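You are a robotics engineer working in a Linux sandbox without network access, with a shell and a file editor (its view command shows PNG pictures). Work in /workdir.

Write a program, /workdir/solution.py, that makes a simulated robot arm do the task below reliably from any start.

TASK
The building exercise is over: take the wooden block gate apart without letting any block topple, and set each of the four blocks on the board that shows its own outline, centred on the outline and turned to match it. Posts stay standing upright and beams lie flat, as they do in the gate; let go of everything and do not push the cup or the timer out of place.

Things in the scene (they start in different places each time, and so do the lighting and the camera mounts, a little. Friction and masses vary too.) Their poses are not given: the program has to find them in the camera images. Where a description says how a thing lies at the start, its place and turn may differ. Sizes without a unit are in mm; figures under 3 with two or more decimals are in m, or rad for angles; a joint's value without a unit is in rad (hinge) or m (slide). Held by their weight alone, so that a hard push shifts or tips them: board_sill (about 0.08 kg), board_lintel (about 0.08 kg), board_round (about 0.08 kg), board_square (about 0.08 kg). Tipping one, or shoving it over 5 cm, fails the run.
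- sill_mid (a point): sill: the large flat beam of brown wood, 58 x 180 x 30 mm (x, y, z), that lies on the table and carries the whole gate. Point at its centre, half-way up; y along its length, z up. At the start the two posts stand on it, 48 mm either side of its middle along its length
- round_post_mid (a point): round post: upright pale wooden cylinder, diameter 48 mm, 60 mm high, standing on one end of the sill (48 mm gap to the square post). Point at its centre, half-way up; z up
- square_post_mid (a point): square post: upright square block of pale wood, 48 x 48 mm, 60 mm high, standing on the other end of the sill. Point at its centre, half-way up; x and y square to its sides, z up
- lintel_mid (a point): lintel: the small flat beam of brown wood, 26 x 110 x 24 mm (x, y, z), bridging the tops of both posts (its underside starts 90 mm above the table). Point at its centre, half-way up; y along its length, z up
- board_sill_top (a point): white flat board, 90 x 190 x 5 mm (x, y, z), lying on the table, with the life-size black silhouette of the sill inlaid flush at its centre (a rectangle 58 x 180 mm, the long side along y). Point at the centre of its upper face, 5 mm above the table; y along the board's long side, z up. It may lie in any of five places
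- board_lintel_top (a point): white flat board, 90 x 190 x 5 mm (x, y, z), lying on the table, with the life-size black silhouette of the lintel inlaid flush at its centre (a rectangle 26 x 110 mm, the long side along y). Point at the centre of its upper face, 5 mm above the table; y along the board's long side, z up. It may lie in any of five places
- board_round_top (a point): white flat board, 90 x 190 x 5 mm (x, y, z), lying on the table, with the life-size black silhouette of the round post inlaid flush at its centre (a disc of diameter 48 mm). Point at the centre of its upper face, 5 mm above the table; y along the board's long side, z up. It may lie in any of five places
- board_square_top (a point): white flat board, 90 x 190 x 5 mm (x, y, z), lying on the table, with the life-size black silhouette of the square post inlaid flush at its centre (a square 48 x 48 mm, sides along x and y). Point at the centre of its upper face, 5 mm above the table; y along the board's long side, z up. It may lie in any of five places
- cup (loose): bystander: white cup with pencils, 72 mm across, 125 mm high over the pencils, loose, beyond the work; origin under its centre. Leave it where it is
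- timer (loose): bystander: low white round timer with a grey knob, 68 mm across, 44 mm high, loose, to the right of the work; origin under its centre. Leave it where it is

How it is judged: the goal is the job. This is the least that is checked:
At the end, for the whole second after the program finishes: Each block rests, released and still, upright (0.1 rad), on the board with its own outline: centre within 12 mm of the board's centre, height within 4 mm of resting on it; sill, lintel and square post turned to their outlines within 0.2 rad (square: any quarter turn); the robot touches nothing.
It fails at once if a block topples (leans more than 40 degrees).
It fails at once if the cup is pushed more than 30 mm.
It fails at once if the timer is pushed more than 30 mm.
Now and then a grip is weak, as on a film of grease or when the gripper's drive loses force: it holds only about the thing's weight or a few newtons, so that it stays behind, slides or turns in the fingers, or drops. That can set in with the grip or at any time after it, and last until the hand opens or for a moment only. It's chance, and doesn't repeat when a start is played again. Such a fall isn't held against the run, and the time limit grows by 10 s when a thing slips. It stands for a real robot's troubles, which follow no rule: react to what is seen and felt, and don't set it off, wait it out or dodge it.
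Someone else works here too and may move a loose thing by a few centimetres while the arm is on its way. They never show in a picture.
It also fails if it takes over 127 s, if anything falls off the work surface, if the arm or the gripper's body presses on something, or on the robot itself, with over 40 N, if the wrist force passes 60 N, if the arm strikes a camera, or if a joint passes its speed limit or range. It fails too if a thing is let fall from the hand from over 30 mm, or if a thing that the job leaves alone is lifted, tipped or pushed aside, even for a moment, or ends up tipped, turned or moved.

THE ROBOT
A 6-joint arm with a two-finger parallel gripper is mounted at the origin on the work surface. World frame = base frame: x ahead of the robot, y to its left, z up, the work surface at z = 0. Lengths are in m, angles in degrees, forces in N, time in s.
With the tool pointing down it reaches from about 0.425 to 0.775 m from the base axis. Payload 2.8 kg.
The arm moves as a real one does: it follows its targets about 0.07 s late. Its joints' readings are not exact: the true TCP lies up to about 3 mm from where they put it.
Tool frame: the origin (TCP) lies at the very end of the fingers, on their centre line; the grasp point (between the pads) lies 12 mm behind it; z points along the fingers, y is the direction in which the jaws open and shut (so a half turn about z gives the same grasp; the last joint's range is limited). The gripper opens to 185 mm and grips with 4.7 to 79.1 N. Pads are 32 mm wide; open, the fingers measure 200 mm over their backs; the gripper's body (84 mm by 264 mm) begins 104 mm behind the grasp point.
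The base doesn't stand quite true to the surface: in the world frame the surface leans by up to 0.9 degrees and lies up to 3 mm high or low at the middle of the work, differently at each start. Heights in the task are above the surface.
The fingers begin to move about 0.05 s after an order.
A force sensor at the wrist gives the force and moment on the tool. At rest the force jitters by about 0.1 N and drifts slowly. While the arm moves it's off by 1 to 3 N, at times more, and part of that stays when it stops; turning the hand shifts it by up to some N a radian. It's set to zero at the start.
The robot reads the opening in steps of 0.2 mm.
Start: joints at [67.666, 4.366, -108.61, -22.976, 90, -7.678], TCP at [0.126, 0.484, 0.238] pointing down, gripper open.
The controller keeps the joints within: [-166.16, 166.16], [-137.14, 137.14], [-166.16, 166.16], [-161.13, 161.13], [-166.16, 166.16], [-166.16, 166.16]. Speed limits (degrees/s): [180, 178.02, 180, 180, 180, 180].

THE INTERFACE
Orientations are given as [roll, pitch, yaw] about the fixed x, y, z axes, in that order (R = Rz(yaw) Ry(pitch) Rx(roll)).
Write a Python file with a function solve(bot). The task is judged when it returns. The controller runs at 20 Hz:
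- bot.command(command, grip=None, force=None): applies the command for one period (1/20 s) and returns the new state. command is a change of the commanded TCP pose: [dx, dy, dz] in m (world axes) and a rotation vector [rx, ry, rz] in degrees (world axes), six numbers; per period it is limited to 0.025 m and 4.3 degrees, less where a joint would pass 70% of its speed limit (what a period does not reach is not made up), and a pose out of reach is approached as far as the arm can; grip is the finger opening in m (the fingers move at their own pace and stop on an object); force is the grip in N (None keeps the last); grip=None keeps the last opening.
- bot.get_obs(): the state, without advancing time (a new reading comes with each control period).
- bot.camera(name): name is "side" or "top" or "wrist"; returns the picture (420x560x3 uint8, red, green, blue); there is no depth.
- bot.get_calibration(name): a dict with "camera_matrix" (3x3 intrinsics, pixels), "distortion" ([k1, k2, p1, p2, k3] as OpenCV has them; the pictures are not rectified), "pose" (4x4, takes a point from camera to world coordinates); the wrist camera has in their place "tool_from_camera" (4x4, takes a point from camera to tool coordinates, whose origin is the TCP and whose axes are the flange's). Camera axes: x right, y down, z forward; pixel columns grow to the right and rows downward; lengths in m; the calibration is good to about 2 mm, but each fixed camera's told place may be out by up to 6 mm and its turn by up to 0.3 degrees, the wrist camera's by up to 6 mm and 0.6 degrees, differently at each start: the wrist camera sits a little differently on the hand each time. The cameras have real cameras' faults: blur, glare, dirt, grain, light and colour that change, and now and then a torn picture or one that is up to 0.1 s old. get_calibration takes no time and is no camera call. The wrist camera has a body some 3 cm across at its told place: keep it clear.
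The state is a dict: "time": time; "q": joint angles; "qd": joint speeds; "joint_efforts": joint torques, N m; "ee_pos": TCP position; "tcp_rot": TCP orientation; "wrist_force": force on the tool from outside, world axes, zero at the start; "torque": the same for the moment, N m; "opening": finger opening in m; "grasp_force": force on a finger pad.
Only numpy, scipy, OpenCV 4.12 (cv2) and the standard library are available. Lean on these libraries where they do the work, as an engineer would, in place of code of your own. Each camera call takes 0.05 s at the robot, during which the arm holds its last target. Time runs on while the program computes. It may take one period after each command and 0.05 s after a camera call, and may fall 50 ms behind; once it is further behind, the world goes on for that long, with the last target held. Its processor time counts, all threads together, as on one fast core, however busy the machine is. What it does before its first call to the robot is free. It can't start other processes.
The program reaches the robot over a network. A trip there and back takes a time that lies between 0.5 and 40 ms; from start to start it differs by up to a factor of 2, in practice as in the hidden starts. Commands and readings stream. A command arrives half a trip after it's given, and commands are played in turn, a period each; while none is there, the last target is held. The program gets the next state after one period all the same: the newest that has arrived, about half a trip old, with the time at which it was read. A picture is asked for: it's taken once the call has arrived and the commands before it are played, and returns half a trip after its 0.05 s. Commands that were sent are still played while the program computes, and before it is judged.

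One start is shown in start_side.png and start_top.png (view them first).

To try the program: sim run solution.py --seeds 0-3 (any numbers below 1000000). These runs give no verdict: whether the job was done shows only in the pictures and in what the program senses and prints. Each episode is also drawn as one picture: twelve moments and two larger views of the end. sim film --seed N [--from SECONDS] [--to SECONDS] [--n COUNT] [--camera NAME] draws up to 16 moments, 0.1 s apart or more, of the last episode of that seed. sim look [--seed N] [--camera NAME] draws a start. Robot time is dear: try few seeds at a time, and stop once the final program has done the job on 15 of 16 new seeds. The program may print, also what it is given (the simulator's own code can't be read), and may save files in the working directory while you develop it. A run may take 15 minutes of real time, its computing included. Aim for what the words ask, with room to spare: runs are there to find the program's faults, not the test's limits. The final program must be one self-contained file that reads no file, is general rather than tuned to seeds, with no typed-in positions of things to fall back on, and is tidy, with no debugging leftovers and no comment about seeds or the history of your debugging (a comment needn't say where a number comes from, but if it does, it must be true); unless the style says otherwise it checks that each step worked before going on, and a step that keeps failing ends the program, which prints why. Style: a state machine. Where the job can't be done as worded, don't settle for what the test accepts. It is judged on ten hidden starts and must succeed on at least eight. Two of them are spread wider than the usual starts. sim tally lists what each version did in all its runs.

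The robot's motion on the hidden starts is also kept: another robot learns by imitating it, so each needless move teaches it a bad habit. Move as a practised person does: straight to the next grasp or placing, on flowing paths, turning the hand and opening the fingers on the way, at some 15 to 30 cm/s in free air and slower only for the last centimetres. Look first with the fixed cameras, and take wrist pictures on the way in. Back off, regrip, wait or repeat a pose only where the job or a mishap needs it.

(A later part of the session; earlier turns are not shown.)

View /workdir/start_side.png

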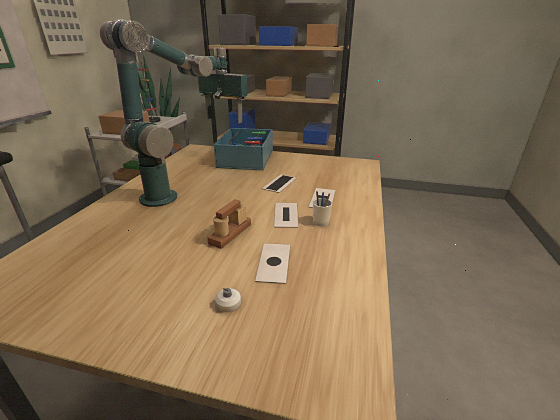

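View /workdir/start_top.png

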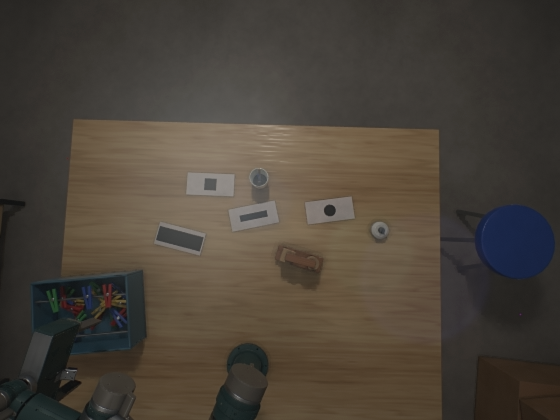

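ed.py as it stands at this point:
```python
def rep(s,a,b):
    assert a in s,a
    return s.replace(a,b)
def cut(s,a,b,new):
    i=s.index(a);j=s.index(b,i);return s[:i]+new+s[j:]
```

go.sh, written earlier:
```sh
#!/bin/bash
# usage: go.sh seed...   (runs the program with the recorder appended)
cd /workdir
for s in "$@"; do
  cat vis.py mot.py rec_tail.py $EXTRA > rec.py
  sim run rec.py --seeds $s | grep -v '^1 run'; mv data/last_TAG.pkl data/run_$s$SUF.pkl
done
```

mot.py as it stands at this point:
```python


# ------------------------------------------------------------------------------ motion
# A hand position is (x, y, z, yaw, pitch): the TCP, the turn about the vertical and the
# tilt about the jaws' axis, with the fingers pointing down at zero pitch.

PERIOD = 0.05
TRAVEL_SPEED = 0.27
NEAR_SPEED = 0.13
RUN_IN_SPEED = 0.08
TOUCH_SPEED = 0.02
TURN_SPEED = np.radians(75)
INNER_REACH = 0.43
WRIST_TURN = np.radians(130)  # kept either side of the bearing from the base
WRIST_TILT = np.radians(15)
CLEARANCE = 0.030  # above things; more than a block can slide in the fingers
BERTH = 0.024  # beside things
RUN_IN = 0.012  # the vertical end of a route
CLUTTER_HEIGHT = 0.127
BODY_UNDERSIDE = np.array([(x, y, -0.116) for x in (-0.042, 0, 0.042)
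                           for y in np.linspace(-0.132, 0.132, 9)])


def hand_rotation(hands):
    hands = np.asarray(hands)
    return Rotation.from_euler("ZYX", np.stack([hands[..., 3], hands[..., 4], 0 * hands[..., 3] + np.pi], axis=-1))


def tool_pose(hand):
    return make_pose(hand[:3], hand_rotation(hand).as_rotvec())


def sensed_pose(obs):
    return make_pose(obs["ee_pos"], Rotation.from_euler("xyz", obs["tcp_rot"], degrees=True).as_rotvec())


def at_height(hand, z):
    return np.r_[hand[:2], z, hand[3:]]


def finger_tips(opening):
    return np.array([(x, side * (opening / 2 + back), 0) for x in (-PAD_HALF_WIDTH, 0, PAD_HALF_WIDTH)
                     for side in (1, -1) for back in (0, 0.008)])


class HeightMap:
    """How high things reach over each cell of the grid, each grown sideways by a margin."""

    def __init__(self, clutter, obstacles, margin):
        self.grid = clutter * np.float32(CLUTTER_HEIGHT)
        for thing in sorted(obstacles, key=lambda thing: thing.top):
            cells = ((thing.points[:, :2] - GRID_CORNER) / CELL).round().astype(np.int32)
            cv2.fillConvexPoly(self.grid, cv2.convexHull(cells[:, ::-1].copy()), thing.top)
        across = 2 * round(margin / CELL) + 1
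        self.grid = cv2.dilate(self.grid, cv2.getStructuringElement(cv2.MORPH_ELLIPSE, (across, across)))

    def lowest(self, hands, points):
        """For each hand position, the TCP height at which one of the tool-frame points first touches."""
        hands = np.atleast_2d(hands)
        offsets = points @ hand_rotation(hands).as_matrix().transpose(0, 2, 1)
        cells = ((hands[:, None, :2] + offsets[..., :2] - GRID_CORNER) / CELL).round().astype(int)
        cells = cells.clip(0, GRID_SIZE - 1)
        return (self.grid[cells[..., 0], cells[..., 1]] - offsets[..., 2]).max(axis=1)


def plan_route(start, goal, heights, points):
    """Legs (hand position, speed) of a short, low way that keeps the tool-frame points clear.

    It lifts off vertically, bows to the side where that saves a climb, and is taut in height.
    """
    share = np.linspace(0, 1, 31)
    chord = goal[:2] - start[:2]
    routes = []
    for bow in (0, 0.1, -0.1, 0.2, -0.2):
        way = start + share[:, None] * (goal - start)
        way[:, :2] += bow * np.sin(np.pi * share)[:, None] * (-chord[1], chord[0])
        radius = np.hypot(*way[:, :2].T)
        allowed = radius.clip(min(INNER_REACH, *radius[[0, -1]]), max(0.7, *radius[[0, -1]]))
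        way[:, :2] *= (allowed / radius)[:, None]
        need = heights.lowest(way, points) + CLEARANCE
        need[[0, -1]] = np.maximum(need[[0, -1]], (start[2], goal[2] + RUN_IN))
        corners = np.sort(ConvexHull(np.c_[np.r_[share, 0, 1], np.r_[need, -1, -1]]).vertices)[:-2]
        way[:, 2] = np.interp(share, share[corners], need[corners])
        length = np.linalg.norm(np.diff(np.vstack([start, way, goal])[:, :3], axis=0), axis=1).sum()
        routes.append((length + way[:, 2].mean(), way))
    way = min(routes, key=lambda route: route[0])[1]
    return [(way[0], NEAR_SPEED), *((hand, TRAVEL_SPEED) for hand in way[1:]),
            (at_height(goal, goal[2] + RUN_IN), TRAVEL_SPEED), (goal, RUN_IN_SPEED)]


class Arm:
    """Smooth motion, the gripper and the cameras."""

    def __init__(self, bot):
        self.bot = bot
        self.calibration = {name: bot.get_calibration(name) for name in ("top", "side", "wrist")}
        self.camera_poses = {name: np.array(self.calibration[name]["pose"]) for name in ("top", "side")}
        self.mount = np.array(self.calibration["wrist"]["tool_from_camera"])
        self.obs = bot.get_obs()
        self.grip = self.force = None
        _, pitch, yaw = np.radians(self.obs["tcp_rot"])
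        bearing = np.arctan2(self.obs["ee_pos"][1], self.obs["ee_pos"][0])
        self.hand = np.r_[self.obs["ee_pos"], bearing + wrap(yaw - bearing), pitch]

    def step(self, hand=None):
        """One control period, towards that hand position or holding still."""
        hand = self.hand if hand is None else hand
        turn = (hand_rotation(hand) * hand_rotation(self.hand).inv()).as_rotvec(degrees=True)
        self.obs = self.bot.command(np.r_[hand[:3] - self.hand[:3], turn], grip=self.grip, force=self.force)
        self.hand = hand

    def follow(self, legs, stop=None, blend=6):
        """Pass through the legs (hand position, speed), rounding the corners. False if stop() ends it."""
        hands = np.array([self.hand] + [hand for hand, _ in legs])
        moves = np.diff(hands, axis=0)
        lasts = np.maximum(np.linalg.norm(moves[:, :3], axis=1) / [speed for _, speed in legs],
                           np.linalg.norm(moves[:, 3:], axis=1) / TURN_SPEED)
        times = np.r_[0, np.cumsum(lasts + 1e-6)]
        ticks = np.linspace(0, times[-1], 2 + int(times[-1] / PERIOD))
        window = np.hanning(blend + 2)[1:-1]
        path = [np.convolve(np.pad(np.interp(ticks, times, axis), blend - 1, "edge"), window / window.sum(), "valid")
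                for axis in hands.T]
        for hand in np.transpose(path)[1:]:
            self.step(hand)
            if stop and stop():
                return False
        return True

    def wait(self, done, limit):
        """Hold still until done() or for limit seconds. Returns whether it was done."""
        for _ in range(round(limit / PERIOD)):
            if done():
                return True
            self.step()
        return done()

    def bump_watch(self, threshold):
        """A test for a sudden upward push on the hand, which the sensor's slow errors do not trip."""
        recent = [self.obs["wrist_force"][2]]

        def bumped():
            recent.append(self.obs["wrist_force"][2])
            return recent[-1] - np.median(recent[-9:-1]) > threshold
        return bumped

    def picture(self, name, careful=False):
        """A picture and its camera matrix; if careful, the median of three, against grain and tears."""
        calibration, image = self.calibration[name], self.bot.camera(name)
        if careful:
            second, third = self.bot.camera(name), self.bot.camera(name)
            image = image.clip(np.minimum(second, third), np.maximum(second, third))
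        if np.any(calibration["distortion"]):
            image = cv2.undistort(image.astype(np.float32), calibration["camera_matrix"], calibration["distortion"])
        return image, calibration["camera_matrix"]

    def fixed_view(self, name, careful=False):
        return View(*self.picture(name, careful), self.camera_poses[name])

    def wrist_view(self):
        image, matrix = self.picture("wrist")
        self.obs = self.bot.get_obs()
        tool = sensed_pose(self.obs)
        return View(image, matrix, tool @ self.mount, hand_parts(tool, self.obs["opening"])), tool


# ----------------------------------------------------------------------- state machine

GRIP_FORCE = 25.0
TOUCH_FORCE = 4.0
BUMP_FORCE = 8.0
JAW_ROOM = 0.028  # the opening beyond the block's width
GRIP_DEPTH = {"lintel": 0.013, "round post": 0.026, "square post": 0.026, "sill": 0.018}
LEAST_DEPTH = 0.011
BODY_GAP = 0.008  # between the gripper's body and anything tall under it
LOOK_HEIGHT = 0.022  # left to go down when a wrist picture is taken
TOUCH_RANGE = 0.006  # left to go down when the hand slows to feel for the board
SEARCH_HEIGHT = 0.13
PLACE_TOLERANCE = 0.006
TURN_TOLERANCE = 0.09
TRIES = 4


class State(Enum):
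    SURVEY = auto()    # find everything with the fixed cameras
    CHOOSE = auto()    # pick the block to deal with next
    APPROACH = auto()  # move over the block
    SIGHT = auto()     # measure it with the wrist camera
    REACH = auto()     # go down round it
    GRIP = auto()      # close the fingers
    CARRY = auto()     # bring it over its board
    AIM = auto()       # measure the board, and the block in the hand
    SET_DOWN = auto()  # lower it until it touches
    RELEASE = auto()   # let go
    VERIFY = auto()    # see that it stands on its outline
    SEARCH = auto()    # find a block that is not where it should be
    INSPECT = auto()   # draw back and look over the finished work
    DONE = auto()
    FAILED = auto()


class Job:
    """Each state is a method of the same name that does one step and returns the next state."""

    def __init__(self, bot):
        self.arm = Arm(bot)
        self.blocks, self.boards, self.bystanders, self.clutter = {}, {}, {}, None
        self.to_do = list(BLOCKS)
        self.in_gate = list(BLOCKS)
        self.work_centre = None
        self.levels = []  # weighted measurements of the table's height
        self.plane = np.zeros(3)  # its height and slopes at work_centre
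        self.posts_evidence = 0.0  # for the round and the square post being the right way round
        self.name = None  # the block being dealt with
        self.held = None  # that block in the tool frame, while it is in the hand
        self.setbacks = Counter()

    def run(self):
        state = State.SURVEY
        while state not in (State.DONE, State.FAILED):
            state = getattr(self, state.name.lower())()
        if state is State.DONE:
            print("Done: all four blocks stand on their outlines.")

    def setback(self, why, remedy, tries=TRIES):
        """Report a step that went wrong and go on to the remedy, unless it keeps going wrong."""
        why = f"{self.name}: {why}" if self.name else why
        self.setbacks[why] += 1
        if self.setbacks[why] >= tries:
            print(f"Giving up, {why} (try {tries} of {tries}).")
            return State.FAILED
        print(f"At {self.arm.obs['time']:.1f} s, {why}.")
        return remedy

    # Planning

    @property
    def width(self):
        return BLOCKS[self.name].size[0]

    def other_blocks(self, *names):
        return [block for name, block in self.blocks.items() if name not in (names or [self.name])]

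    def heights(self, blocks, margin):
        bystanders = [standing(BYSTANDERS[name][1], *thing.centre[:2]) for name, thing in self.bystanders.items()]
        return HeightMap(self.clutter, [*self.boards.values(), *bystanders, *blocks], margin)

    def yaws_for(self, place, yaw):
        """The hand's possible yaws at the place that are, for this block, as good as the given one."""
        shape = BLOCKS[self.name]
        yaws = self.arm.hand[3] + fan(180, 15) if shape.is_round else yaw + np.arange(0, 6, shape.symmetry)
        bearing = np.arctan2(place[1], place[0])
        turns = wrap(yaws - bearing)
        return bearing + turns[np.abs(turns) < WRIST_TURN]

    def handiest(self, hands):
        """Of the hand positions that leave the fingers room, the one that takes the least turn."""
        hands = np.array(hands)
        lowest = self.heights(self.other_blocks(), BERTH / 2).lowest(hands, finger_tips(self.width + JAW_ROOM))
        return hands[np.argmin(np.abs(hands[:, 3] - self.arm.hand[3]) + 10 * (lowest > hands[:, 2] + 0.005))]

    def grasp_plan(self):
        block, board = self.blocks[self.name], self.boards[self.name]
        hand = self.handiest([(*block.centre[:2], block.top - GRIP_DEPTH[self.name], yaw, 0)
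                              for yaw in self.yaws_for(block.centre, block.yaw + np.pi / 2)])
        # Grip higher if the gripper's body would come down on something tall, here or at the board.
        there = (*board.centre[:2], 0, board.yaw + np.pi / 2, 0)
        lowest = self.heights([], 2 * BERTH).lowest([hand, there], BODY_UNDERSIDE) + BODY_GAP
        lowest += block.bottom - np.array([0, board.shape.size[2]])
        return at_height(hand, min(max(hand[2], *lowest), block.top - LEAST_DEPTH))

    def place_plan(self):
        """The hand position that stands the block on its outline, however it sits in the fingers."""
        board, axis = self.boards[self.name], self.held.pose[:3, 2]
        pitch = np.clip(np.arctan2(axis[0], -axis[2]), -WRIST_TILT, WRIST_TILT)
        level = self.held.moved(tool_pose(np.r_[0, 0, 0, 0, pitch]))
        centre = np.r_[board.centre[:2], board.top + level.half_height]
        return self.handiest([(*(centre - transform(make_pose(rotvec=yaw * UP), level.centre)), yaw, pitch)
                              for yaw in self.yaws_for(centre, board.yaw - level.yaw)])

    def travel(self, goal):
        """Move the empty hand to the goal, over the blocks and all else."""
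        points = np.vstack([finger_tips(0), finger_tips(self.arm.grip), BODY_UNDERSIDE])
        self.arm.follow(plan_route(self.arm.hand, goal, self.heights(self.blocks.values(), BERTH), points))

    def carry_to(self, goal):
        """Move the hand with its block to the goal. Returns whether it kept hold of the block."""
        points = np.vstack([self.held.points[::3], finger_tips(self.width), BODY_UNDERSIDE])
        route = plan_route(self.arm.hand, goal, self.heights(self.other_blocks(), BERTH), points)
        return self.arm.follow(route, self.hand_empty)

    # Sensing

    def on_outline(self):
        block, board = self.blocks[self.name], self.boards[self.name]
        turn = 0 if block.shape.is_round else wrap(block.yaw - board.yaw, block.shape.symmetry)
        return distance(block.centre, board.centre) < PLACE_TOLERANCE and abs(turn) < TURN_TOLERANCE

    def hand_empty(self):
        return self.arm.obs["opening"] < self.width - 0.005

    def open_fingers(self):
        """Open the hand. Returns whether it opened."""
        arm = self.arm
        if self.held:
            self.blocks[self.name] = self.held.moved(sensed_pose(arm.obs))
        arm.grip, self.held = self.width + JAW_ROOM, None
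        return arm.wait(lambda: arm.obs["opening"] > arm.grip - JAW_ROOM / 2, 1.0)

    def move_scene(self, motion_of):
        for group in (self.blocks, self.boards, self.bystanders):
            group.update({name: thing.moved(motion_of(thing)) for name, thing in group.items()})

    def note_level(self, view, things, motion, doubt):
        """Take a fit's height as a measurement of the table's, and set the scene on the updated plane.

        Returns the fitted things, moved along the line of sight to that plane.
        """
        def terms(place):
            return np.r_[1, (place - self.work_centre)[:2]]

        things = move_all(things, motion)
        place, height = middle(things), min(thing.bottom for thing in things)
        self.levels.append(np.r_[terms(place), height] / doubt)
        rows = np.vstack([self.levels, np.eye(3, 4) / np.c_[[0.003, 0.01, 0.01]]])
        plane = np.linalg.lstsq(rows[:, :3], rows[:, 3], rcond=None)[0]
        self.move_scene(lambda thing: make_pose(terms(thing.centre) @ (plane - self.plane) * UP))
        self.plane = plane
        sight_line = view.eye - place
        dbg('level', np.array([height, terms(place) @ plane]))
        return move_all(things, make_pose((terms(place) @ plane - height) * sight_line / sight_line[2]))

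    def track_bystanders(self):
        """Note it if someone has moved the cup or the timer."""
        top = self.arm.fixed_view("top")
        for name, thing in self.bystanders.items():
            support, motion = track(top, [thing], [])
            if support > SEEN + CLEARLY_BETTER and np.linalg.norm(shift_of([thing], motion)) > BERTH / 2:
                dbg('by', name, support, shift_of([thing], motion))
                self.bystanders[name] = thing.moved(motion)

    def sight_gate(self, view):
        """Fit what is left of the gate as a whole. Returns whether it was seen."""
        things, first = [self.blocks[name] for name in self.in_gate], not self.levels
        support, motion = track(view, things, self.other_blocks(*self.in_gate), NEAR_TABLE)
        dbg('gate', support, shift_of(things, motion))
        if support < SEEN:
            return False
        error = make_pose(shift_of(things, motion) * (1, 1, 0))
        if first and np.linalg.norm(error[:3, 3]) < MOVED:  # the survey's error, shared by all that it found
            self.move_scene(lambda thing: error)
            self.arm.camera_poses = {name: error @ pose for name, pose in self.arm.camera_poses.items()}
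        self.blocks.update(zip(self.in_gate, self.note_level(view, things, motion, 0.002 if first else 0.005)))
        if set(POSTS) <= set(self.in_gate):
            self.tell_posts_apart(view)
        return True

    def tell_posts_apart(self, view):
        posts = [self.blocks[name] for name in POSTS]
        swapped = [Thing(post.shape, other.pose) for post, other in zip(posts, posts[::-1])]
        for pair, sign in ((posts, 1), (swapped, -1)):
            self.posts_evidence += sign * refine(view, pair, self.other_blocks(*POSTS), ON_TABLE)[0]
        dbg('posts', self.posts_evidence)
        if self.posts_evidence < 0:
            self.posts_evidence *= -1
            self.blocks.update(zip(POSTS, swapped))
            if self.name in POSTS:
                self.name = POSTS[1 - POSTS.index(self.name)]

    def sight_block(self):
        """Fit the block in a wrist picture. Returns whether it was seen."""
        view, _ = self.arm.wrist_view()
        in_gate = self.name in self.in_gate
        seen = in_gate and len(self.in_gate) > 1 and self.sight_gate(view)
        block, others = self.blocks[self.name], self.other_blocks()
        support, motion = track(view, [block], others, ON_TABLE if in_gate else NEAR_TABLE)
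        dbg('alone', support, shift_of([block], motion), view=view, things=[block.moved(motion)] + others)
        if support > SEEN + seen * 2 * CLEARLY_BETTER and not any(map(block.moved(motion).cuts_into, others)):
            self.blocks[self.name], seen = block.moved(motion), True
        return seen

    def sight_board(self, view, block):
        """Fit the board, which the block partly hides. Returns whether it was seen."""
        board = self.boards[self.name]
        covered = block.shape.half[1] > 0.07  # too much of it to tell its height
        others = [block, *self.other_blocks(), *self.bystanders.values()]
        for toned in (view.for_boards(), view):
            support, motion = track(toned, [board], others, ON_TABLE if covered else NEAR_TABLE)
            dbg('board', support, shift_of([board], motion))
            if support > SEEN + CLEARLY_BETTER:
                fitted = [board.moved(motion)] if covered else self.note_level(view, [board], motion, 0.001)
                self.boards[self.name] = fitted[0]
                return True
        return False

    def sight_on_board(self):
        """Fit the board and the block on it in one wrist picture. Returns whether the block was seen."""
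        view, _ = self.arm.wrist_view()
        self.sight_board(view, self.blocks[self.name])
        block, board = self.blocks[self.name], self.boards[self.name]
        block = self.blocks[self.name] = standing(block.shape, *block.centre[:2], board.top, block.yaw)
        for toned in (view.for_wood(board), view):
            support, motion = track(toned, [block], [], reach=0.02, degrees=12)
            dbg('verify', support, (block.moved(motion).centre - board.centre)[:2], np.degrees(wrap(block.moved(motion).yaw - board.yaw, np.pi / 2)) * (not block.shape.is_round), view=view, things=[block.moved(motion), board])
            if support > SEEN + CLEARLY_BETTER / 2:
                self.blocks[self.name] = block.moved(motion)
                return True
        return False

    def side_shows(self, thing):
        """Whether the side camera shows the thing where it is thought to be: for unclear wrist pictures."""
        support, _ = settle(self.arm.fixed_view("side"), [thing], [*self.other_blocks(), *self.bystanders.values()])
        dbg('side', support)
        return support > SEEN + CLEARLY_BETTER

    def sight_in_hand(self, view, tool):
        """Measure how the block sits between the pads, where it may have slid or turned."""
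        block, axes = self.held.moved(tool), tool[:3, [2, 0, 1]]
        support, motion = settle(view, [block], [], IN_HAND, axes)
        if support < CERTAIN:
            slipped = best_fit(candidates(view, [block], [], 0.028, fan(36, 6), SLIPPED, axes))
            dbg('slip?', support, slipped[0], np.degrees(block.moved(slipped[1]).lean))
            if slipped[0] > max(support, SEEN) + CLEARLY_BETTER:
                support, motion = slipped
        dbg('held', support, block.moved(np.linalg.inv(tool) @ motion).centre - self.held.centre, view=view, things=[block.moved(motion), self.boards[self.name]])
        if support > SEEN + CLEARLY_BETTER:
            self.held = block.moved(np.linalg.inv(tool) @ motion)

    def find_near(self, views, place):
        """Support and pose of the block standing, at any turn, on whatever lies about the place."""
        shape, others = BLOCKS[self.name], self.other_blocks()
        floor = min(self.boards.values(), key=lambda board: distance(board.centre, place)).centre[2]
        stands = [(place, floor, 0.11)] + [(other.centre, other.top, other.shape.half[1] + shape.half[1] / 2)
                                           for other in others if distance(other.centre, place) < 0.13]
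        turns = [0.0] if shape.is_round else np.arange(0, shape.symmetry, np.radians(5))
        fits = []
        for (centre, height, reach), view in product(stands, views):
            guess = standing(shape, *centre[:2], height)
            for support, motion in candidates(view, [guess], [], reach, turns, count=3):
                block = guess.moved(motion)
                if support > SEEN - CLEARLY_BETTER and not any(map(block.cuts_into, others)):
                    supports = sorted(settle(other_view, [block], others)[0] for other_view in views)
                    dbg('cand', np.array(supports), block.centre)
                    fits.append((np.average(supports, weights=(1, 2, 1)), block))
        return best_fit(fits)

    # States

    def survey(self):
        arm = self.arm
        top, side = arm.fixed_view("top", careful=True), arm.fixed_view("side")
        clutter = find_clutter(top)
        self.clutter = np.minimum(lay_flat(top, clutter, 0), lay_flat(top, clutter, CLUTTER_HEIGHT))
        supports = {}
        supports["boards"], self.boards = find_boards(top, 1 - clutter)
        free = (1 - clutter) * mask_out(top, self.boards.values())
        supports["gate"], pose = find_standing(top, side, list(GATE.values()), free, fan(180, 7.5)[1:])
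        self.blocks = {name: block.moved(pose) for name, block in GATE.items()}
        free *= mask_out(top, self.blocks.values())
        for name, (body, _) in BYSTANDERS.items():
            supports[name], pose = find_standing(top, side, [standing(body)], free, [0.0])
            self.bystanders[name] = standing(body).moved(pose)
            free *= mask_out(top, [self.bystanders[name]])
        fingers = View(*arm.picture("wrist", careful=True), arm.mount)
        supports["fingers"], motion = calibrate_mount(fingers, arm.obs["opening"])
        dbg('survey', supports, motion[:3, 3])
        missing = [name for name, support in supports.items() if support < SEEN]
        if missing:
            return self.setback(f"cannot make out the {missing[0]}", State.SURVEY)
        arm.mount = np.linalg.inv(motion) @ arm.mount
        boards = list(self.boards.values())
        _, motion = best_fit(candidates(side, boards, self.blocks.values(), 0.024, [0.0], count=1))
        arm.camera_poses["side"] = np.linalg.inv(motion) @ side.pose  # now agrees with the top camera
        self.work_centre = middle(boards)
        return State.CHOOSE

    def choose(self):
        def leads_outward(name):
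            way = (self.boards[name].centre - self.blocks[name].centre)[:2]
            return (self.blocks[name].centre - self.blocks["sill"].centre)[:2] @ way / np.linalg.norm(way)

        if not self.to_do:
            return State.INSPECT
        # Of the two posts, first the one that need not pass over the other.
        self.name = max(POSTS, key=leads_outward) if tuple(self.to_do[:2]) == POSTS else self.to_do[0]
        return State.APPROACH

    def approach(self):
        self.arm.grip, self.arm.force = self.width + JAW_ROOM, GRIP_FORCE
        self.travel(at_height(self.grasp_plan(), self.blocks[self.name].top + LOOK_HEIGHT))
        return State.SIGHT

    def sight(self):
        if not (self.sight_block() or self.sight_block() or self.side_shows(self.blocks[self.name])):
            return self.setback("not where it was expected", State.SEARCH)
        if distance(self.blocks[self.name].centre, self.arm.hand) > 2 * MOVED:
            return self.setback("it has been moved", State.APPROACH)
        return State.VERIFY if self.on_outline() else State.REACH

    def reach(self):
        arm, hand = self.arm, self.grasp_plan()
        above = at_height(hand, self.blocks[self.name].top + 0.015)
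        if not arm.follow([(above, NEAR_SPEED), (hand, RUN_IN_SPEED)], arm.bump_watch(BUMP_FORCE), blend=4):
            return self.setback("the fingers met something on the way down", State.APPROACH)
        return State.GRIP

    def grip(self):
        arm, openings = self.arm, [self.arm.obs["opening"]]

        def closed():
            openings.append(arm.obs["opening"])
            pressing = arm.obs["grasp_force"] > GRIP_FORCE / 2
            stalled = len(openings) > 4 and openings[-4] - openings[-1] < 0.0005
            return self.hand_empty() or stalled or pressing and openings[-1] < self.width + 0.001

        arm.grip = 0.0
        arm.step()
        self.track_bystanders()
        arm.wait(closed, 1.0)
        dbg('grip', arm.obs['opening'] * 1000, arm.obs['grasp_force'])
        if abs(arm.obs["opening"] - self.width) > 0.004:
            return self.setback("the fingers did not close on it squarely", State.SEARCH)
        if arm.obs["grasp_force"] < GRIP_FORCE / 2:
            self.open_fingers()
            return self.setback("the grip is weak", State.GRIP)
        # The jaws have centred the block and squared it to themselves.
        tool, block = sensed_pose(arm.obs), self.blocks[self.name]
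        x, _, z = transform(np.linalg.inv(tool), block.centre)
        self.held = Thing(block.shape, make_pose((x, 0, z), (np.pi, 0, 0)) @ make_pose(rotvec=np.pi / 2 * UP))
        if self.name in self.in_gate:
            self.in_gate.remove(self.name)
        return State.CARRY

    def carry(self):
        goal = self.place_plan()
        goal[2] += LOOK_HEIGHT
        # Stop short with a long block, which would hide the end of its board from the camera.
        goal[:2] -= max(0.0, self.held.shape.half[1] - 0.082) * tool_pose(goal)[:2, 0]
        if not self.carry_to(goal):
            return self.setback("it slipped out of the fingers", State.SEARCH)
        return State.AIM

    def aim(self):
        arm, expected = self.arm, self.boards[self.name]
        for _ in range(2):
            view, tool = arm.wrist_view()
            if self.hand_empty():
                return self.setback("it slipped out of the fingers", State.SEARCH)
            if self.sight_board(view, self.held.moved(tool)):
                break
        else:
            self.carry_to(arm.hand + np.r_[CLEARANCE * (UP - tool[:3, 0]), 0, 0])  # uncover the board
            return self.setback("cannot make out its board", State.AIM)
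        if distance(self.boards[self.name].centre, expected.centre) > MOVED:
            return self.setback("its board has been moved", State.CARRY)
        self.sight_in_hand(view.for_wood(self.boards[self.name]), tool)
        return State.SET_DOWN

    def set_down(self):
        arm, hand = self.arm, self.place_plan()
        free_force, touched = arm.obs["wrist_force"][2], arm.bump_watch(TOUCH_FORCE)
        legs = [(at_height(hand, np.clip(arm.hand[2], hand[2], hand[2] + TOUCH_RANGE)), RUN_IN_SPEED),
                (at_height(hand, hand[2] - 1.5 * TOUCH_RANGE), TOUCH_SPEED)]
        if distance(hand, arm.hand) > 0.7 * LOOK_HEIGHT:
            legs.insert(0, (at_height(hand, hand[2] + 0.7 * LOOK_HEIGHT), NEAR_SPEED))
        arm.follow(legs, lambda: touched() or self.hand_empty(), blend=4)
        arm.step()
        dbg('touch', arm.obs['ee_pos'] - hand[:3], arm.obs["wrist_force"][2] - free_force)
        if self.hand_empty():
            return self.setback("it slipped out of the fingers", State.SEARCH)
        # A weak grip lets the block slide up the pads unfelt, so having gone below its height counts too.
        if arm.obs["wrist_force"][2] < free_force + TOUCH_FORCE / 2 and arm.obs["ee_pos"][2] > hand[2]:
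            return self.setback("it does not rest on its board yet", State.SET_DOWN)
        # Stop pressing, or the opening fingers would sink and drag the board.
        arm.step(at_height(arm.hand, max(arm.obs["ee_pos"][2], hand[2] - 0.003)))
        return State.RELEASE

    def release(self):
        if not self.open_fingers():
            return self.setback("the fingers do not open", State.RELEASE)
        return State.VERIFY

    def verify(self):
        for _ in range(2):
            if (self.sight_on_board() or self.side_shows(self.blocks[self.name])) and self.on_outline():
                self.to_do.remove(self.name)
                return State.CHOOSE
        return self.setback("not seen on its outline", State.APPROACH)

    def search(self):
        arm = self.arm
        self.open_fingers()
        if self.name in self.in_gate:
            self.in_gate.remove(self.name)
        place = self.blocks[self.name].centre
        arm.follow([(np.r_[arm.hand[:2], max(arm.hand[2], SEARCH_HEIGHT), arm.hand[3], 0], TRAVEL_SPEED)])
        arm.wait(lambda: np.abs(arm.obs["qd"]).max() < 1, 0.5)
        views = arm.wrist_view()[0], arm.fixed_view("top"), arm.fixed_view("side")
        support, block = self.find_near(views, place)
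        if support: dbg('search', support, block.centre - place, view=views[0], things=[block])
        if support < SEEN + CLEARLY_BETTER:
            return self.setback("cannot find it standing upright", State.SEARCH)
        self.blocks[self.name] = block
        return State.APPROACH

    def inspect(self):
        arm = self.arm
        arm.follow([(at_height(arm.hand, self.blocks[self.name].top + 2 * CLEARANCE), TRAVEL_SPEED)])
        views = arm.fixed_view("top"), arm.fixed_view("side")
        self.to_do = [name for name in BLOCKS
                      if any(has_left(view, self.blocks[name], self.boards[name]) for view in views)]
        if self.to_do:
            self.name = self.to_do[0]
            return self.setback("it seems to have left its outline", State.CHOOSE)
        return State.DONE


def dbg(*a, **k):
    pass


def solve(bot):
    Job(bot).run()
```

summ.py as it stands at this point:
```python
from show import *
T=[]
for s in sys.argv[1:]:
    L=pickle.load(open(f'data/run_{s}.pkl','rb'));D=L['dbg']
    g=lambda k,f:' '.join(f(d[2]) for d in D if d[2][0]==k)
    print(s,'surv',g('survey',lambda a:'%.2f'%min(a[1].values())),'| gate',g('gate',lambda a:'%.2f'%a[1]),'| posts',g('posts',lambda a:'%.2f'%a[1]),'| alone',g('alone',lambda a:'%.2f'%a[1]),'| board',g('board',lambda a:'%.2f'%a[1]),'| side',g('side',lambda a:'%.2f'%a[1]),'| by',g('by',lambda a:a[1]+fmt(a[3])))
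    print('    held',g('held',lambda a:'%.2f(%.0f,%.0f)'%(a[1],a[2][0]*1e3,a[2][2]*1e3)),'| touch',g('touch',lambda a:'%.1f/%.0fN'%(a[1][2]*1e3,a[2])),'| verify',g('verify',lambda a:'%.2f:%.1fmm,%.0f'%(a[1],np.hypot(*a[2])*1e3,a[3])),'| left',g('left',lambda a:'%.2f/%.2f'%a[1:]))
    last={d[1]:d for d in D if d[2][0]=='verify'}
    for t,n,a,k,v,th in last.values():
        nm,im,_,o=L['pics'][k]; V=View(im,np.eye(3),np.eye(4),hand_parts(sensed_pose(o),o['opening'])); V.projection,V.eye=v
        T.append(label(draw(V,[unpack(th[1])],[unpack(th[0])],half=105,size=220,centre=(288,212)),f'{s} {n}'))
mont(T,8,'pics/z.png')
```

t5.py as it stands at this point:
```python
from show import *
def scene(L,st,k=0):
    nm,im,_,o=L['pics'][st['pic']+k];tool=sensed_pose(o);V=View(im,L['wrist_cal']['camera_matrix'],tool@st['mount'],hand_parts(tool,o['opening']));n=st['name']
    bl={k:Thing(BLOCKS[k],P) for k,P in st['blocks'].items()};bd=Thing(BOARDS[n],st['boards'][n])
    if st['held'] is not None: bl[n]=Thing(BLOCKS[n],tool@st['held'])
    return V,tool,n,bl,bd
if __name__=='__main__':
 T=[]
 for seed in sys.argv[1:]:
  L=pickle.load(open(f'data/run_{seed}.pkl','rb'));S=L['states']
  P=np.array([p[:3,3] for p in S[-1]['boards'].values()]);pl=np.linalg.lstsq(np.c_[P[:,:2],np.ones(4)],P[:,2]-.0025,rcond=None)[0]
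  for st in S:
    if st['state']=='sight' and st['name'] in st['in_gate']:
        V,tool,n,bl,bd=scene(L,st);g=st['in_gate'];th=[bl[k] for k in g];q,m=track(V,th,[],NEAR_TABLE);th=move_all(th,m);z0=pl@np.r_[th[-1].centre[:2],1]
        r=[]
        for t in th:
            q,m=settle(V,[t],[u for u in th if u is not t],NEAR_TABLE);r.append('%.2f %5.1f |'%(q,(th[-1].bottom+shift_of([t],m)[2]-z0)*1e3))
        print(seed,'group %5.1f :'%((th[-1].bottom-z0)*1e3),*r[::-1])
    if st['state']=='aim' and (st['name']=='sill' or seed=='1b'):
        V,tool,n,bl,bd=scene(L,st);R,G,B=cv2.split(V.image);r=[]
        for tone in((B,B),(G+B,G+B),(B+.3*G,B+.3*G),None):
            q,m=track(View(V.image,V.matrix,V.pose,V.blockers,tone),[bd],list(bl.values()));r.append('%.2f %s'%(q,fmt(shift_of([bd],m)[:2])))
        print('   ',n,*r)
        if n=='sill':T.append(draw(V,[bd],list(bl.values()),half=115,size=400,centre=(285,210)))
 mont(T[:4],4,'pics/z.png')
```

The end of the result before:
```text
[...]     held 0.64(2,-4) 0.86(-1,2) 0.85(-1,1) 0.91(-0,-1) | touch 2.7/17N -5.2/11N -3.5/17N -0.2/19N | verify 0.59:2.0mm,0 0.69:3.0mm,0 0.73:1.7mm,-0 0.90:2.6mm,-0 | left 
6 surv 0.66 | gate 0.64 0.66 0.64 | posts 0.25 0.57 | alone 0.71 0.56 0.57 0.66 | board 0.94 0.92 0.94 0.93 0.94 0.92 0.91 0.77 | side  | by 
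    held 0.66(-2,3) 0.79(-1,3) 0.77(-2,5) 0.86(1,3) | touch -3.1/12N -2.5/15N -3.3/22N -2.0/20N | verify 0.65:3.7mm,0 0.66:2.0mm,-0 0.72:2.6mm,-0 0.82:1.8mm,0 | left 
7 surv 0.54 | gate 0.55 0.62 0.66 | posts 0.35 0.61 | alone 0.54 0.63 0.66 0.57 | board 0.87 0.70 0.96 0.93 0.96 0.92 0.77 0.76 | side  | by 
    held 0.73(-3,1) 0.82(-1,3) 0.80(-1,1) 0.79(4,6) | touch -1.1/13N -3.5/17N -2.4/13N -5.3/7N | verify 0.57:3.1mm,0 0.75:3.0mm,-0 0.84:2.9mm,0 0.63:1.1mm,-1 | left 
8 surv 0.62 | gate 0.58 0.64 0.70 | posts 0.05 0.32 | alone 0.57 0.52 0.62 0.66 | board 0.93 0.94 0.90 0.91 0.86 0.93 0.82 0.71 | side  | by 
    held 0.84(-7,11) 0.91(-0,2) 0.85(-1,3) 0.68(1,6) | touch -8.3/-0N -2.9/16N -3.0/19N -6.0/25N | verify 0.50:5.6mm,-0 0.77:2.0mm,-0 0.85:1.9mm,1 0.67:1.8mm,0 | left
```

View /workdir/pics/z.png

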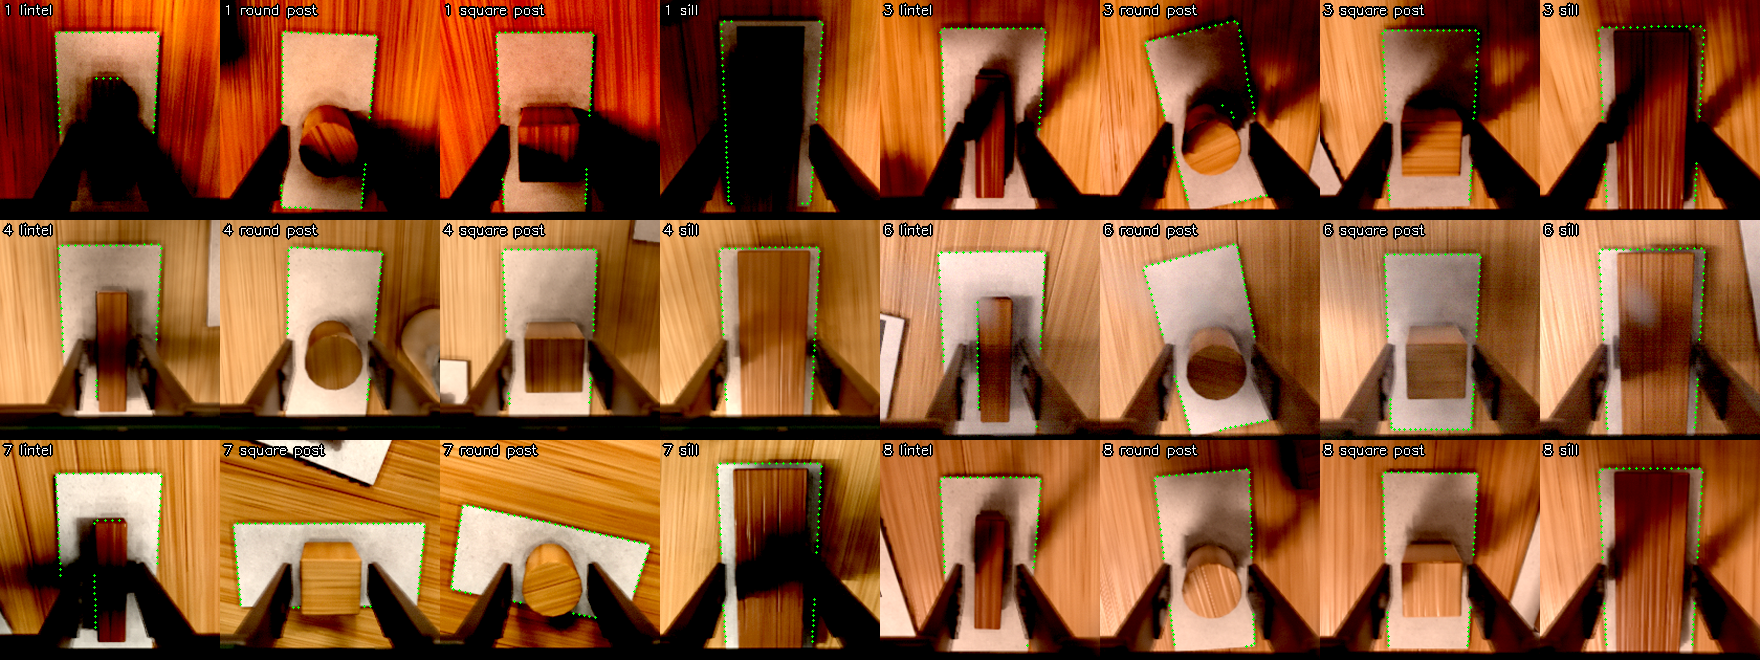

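```bash
cd /workdir; cp data/run_1.pkl data/run_1c.pkl; python3 - <<'E'
from ed import *
s=open('mot.py').read()
s=cut(s,"        self.to_do = [name for name in BLOCKS\n","        if self.to_do:","""        self.to_do = [name for name in BLOCKS
                      if name != self.name and has_left(views, self.blocks[name], self.boards[name])]
""")
s=rep(s,"GRIP_FORCE = 25.0","GRIP_FORCE = 16.0  # a block slides in the pads before it can press too hard")
s=rep(s,"PLACE_TOLERANCE = 0.006","PLACE_TOLERANCE = 0.007")
s=cut(s,"    def track_bystanders(","    def sight_gate(",'''    def glance(self):
        """Note from the top camera if someone has moved an empty board, the cup or the timer."""
        top = self.arm.fixed_view("top")
        for group, names in ((self.boards, self.to_do), (self.bystanders, BYSTANDERS)):
            for name in names:
                support, motion = track(top, [group[name]], self.blocks.values(), degrees=16)
                if support > SURE and np.linalg.norm(shift_of([group[name]], motion)) > MOVED / 2:
                    dbg('by', name, support, shift_of([group[name]], motion))
                    group[name] = group[name].moved(motion)

''')
s=rep(s,"self.track_bystanders()","self.glance()")
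s=cut(s,"    def sight_in_hand(","    def find_near(",'''    def sight_in_hand(self, view, tool):
        """See whether the block has slid or turned between the pads, and if so how it sits now."""
        block, axes = self.held.moved(tool), tool[:3, [2, 0, 1]]
        firm, _ = refine(view, [block], [], IN_HAND, axes)
        support, motion = (0, None) if firm > SURE else best_fit(candidates(view, [block], [], 0.028, fan(36, 6), SLIPPED, axes))
        new = block.moved(motion) if support else block
        dbg('held', firm, new.moved(np.linalg.inv(tool)).centre - self.held.centre, support, np.degrees(new.lean), view=view, things=[new, self.boards[self.name]])
        if support > max(SURE, firm + CLEARLY_BETTER) + CLEARLY_BETTER and shift_of([block], motion)[2] < TOUCH_RANGE:
            self.held = block.moved(np.linalg.inv(tool) @ motion)

''')
s=rep(s,"""            if support > SEEN + CLEARLY_BETTER / 2:
""","""            if support > (SEEN if on_outline(block.moved(motion), board) else SURE):
""")
s=cut(s,"    def on_outline(self):","    def hand_empty","""    def placed(self):
        return on_outline(self.blocks[self.name], self.boards[self.name])

""").replace("self.on_outline()","self.placed()")
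s=rep(s,"class State(Enum):",'''def on_outline(block, board):
    turn = 0 if block.shape.is_round else wrap(block.yaw - board.yaw, block.shape.symmetry)
    return distance(block.centre, board.centre) < PLACE_TOLERANCE and abs(turn) < TURN_TOLERANCE


class State(Enum):''')
s=rep(s,"(at_height(hand, hand[2] - 1.5 * TOUCH_RANGE), TOUCH_SPEED)]","(at_height(hand, max(hand[2] - 2.5 * TOUCH_RANGE, tips_clear)), TOUCH_SPEED)]")
s=rep(s,"        legs = [(at_height(hand, np.clip","        tips_clear = self.boards[self.name].top + PAD_HALF_WIDTH * abs(np.sin(hand[4])) + 0.002\n        legs = [(at_height(hand, np.clip")
s=rep(s,'max(arm.obs["ee_pos"][2], hand[2] - 0.003)','max(arm.obs["ee_pos"][2], tips_clear + 0.002)')
open('mot.py','w').write(s)
s=open('vis.py').read()
s=rep(s,"CERTAIN = 0.75","SURE = 0.58  # the least at which it overturns what was expected\nCERTAIN = 0.75")
s=rep(s,"IN_HAND = (0.004, 0.004, 0.0005, 0, 0, 0)","IN_HAND = (0.001, 0.002, 0.0005, 0, 0, 0)")
s=rep(s,"CERTAIN - 2 * CLEARLY_BETTER","SURE")
open('vis.py','w').write(s)
s=open('summ.py').read()
s=rep(s,"'%.2f(%.0f,%.0f)'%(a[1],a[2][0]*1e3,a[2][2]*1e3)","'%.2f'%a[1]+('(%.2f %.0f,%.0f %.0fdeg)'%(a[3],a[2][0]*1e3,a[2][2]*1e3,a[4]) if a[3] else '')");open('summ.py','w').write(s)
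E
cat > t6.py <<'E'
from t5 import *
T=[]
for seed in sys.argv[1:]:
  L=pickle.load(open(f'data/run_{seed}.pkl','rb'));S=L['states']
  for st,nx in zip(S,S[1:]):
    if st['state']=='aim' and nx['state']=='set_down':
        V,tool,n,bl,bd=scene(L,st,nx['pic']-st['pic']-1);W=V.for_wood(Thing(BOARDS[n],nx['boards'][n]));ax=tool[:3,[2,0,1]]
        q,m=refine(W,[bl[n]],[],IN_HAND,ax);q2,m2=best_fit(candidates(W,[bl[n]],[],.028,fan(36,6),SLIPPED,ax))
        if q<.65:
            print(seed,n,'%.2f %.2f'%(q,q2),fmt(shift_of([bl[n]],m2)@tool[:3,:3]),'%.0f'%np.degrees(bl[n].moved(m2).lean))
            T.append(label(draw(W,[bl[n].moved(m2)],half=100,size=300,centre=(288,225)),f'{seed} {q:.2f} {q2:.2f}'))
mont(T,6,'pics/z.png')
E
export OPENBLAS_NUM_THREADS=1; python3 t6.py 0a 1c 2 3 4 5 6 7 8
```

View /workdir/pics/z.png

```text
0a lintel 0.55 0.66 [ 1.1  0.3 -3.4] 2
0a sill 0.04 0.90 [-7.2  0.2  0.7] 2
1c lintel 0.21 0.28 [ 16.1  -0.  -27.2] 2
1c sill 0.07 0.21 [25.6  0.1 -4.1] 33
1c sill 0.28 0.55 [  4.2  -0.  -32.6] 5
2 square post 0.58 0.67 [-0.9 -0.  10.4] 5
2 round post 0.47 0.53 [ 0.7 -0.1 11.3] 8
3 lintel 0.50 0.53 [-1.1  0.1  3.9] 4
3 round post 0.60 0.70 [-1.4 -0.1  3.9] 0
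4 lintel 0.64 0.73 [ 0.6 -0.3 12.8] 3
5 lintel 0.31 0.40 [17.1 -0.1 14.5] 7
5 square post 0.57 0.55 [4.8 0.  9.5] 23
5 round post 0.40 0.47 [16.3  0.1 18.6] 0
6 square post 0.59 0.80 [-2.7  0.   5.3] 1
7 sill 0.34 0.76 [ 3.9 -0.4  6.4] 0
8 sill 0.63 0.69 [16.1 -0.   4.8] 3
```

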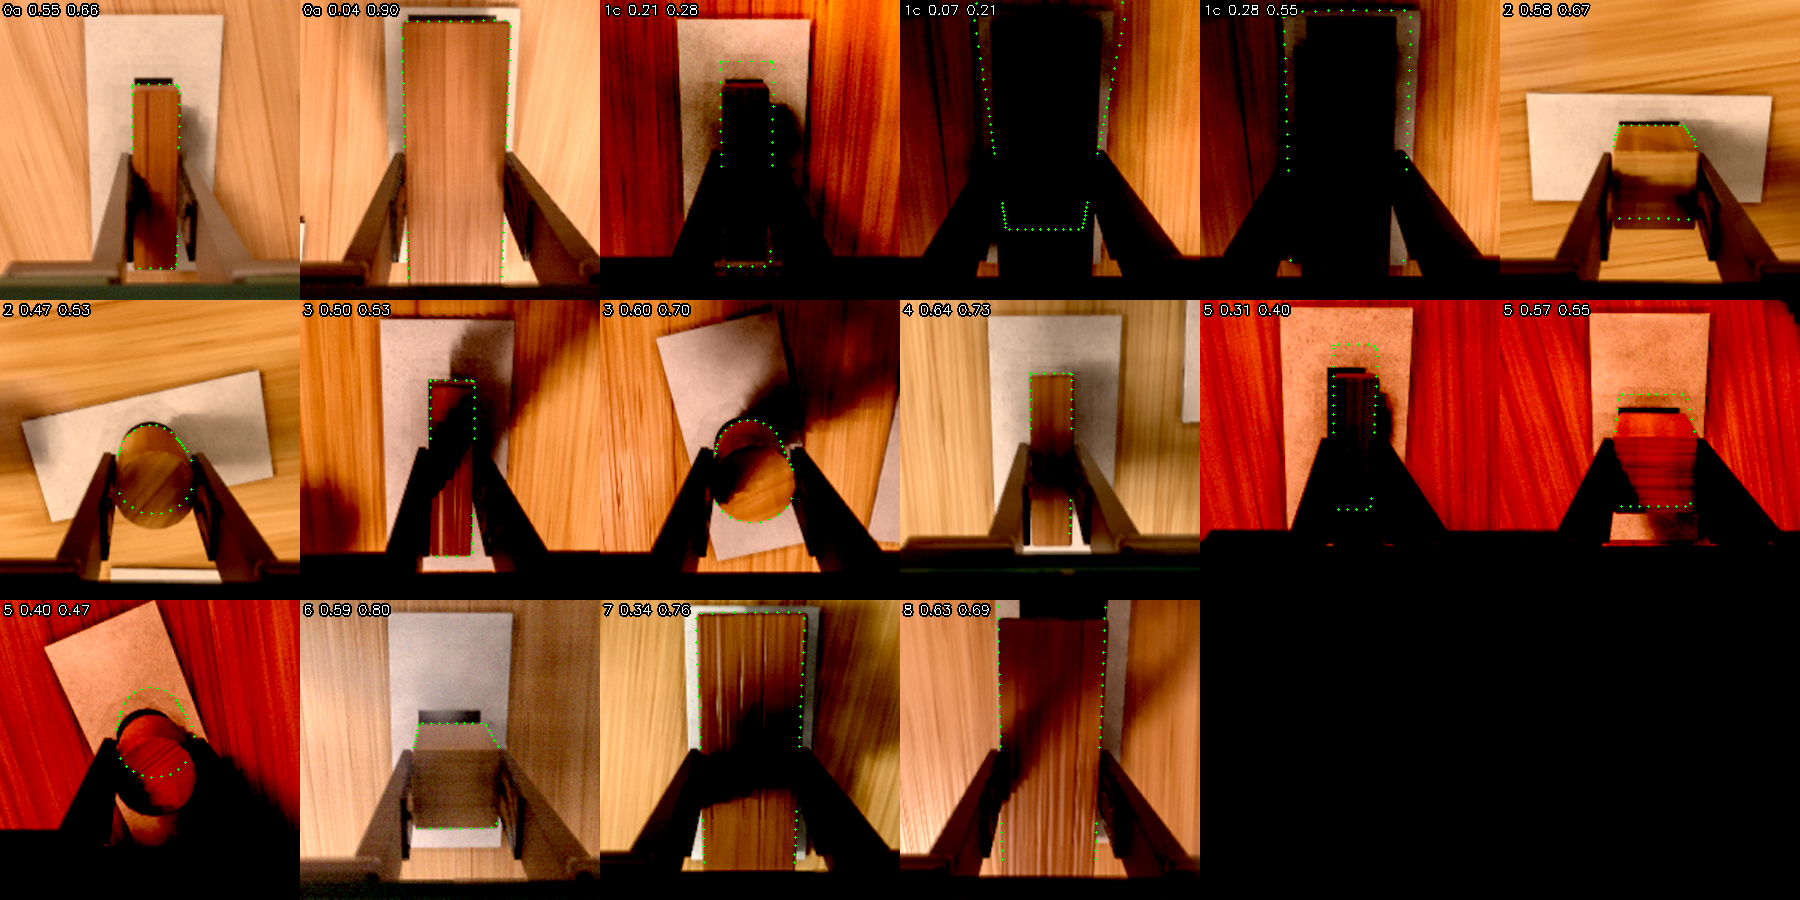

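```bash
cd /workdir; ./go.sh 9 | tee o.txt; grep -q Done o.txt && ./go.sh 10 11 12 13 3 && python3 summ.py 9 10 11 12 13 3
```

View /workdir/pics/z.png

```text
seed 9: ran (28.97 s, 1.19 s of it while the program computed)
  peaks : {'wrist_N': 18.2, 'joint_speed': 0.51}; upsets: ['board_sill was moved 22 mm at 24.6 s']
    Done: all four blocks stand on their outlines.
seed 10: ran (28.73 s, 1.19 s of it while the program computed)
  peaks : {'wrist_N': 20.58, 'joint_speed': 0.43}
    Done: all four blocks stand on their outlines.
seed 11: ran (29.05 s, 1.1 s of it while the program computed)
  peaks : {'wrist_N': 16.87, 'joint_speed': 0.32}
    Done: all four blocks stand on their outlines.
seed 12: ran (29.8 s, 1.49 s of it while the program computed)
  peaks : {'wrist_N': 13.71, 'joint_speed': 0.52}
    Done: all four blocks stand on their outlines.
seed 13: ran (32.12 s, 1.24 s of it while the program computed)
  peaks : {'wrist_N': 18.8, 'joint_speed': 0.37}; upsets: ['board_sill was moved 32 mm at 8.4 s']
    Done: all four blocks stand on their outlines.
seed 3: ran (33.84 s, 1.46 s of it while the program computed)
  peaks : {'wrist_N': 24.58, 'joint_speed': 0.4}; upsets: ['board_sill was moved 25 mm at 2.7 s']
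    Done: all four blocks stand on their outlines.
9 surv 0.56 | gate 0.60 0.53 0.63 | posts 0.27 0.48 | alone 0.70 0.70 0.62 0.73 | board 0.94 0.94 0.96 0.92 0.96 0.93 0.84 0.59 | side  | by 
    held 0.69 0.88 0.82 0.72 | touch -5.1/13N -2.8/12N -4.5/13N 1.3/19N | verify 0.51:2.4mm,-0 0.83:3.0mm,-0 0.83:3.2mm,-1 0.84:0.9mm,-0 | left 0.73/0.00 0.66/0.00 0.78/0.00
10 surv 0.58 | gate 0.65 0.60 0.59 | posts 0.26 0.52 | alone 0.64 0.57 0.66 0.62 | board 0.94 0.87 0.95 0.94 0.94 0.92 0.95 0.81 | side  | by 
    held 0.72 0.82 0.90 0.79 | touch -1.1/14N 0.8/18N -1.7/11N 0.1/19N | verify 0.71:3.1mm,1 0.89:1.9mm,0 0.80:3.0mm,0 0.81:3.0mm,-0 | left 0.72/0.00 0.83/0.00 0.67/0.00
11 surv 0.52 | gate 0.53 0.66 0.69 | posts -0.25 0.55 | alone 0.74 0.71 0.54 0.76 | board 0.93 0.88 0.94 0.93 0.95 0.93 0.91 0.87 | side  | by 
    held 0.83 0.84 0.70 0.87 | touch -2.0/13N -1.1/15N -1.1/13N 0.3/18N | verify 0.67:2.0mm,0 0.66:1.7mm,-1 0.60:3.3mm,-0 0.81:2.1mm,0 | left 0.80/0.57 0.76/0.00 0.74/0.00
12 surv 0.63 | gate 0.51 0.60 0.52 | posts 0.15 0.51 | alone 0.59 0.78 0.66 0.60 | board 0.91 0.92 0.76 0.80 0.62 0.67 0.44 0.48 0.61 0.61 | side  | by 
    held 0.31(0.35 -0,17 3deg) 0.76 0.75 0.71 | touch -0.7/12N 0.2/12N 1.4/15N 1.2/16N | verify 0.29:5.6mm,-0 0.49:2.8mm,1 0.80:2.9mm,1 0.66:4.6mm,0 0.60:3.8mm,1 | left 0.79/0.00 0.76/0.00 0.71/0.00
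13 surv 0.60 | gate 0.65 0.64 0.75 | posts 0.29 0.66 | alone 0.65 0.72 0.73 0.84 | board 0.93 0.95 0.95 0.93 0.95 0.92 0.94 0.66 | side  | by sill[-17.3 -27.6   0. ]
    held 0.78 0.80 0.89 0.47(0.72 -1,19 11deg) | touch -0.1/14N -0.0/19N 3.4/6N -14.4/-0N | verify 0.83:2.4mm,0 0.87:1.5mm,0 0.92:1.2mm,0 0.37:1.3mm,3 0.82:1.6mm,3 | left 0.74/0.00 0.71/0.00 0.76/0.00
3 surv 0.51 | gate 0.52 0.53 0.70 | posts 0.21 0.45 | alone 0.61 0.47 0.63 0.71 | board 0.90 0.87 0.69 0.61 0.66 0.38 0.53 0.61 0.63 | side  | by sill[-12.7  21.9   0. ]
    held 0.64 0.64 0.76 0.81 | touch 2.5/13N 0.8/12N -0.9/17N -0.7/26N | verify 0.73:3.5mm,0 0.60:2.5mm,-0 0.66:3.0mm,1 0.77:2.1mm,0 | left 0.74/0.00 0.77/0.63 0.68/0.54
```

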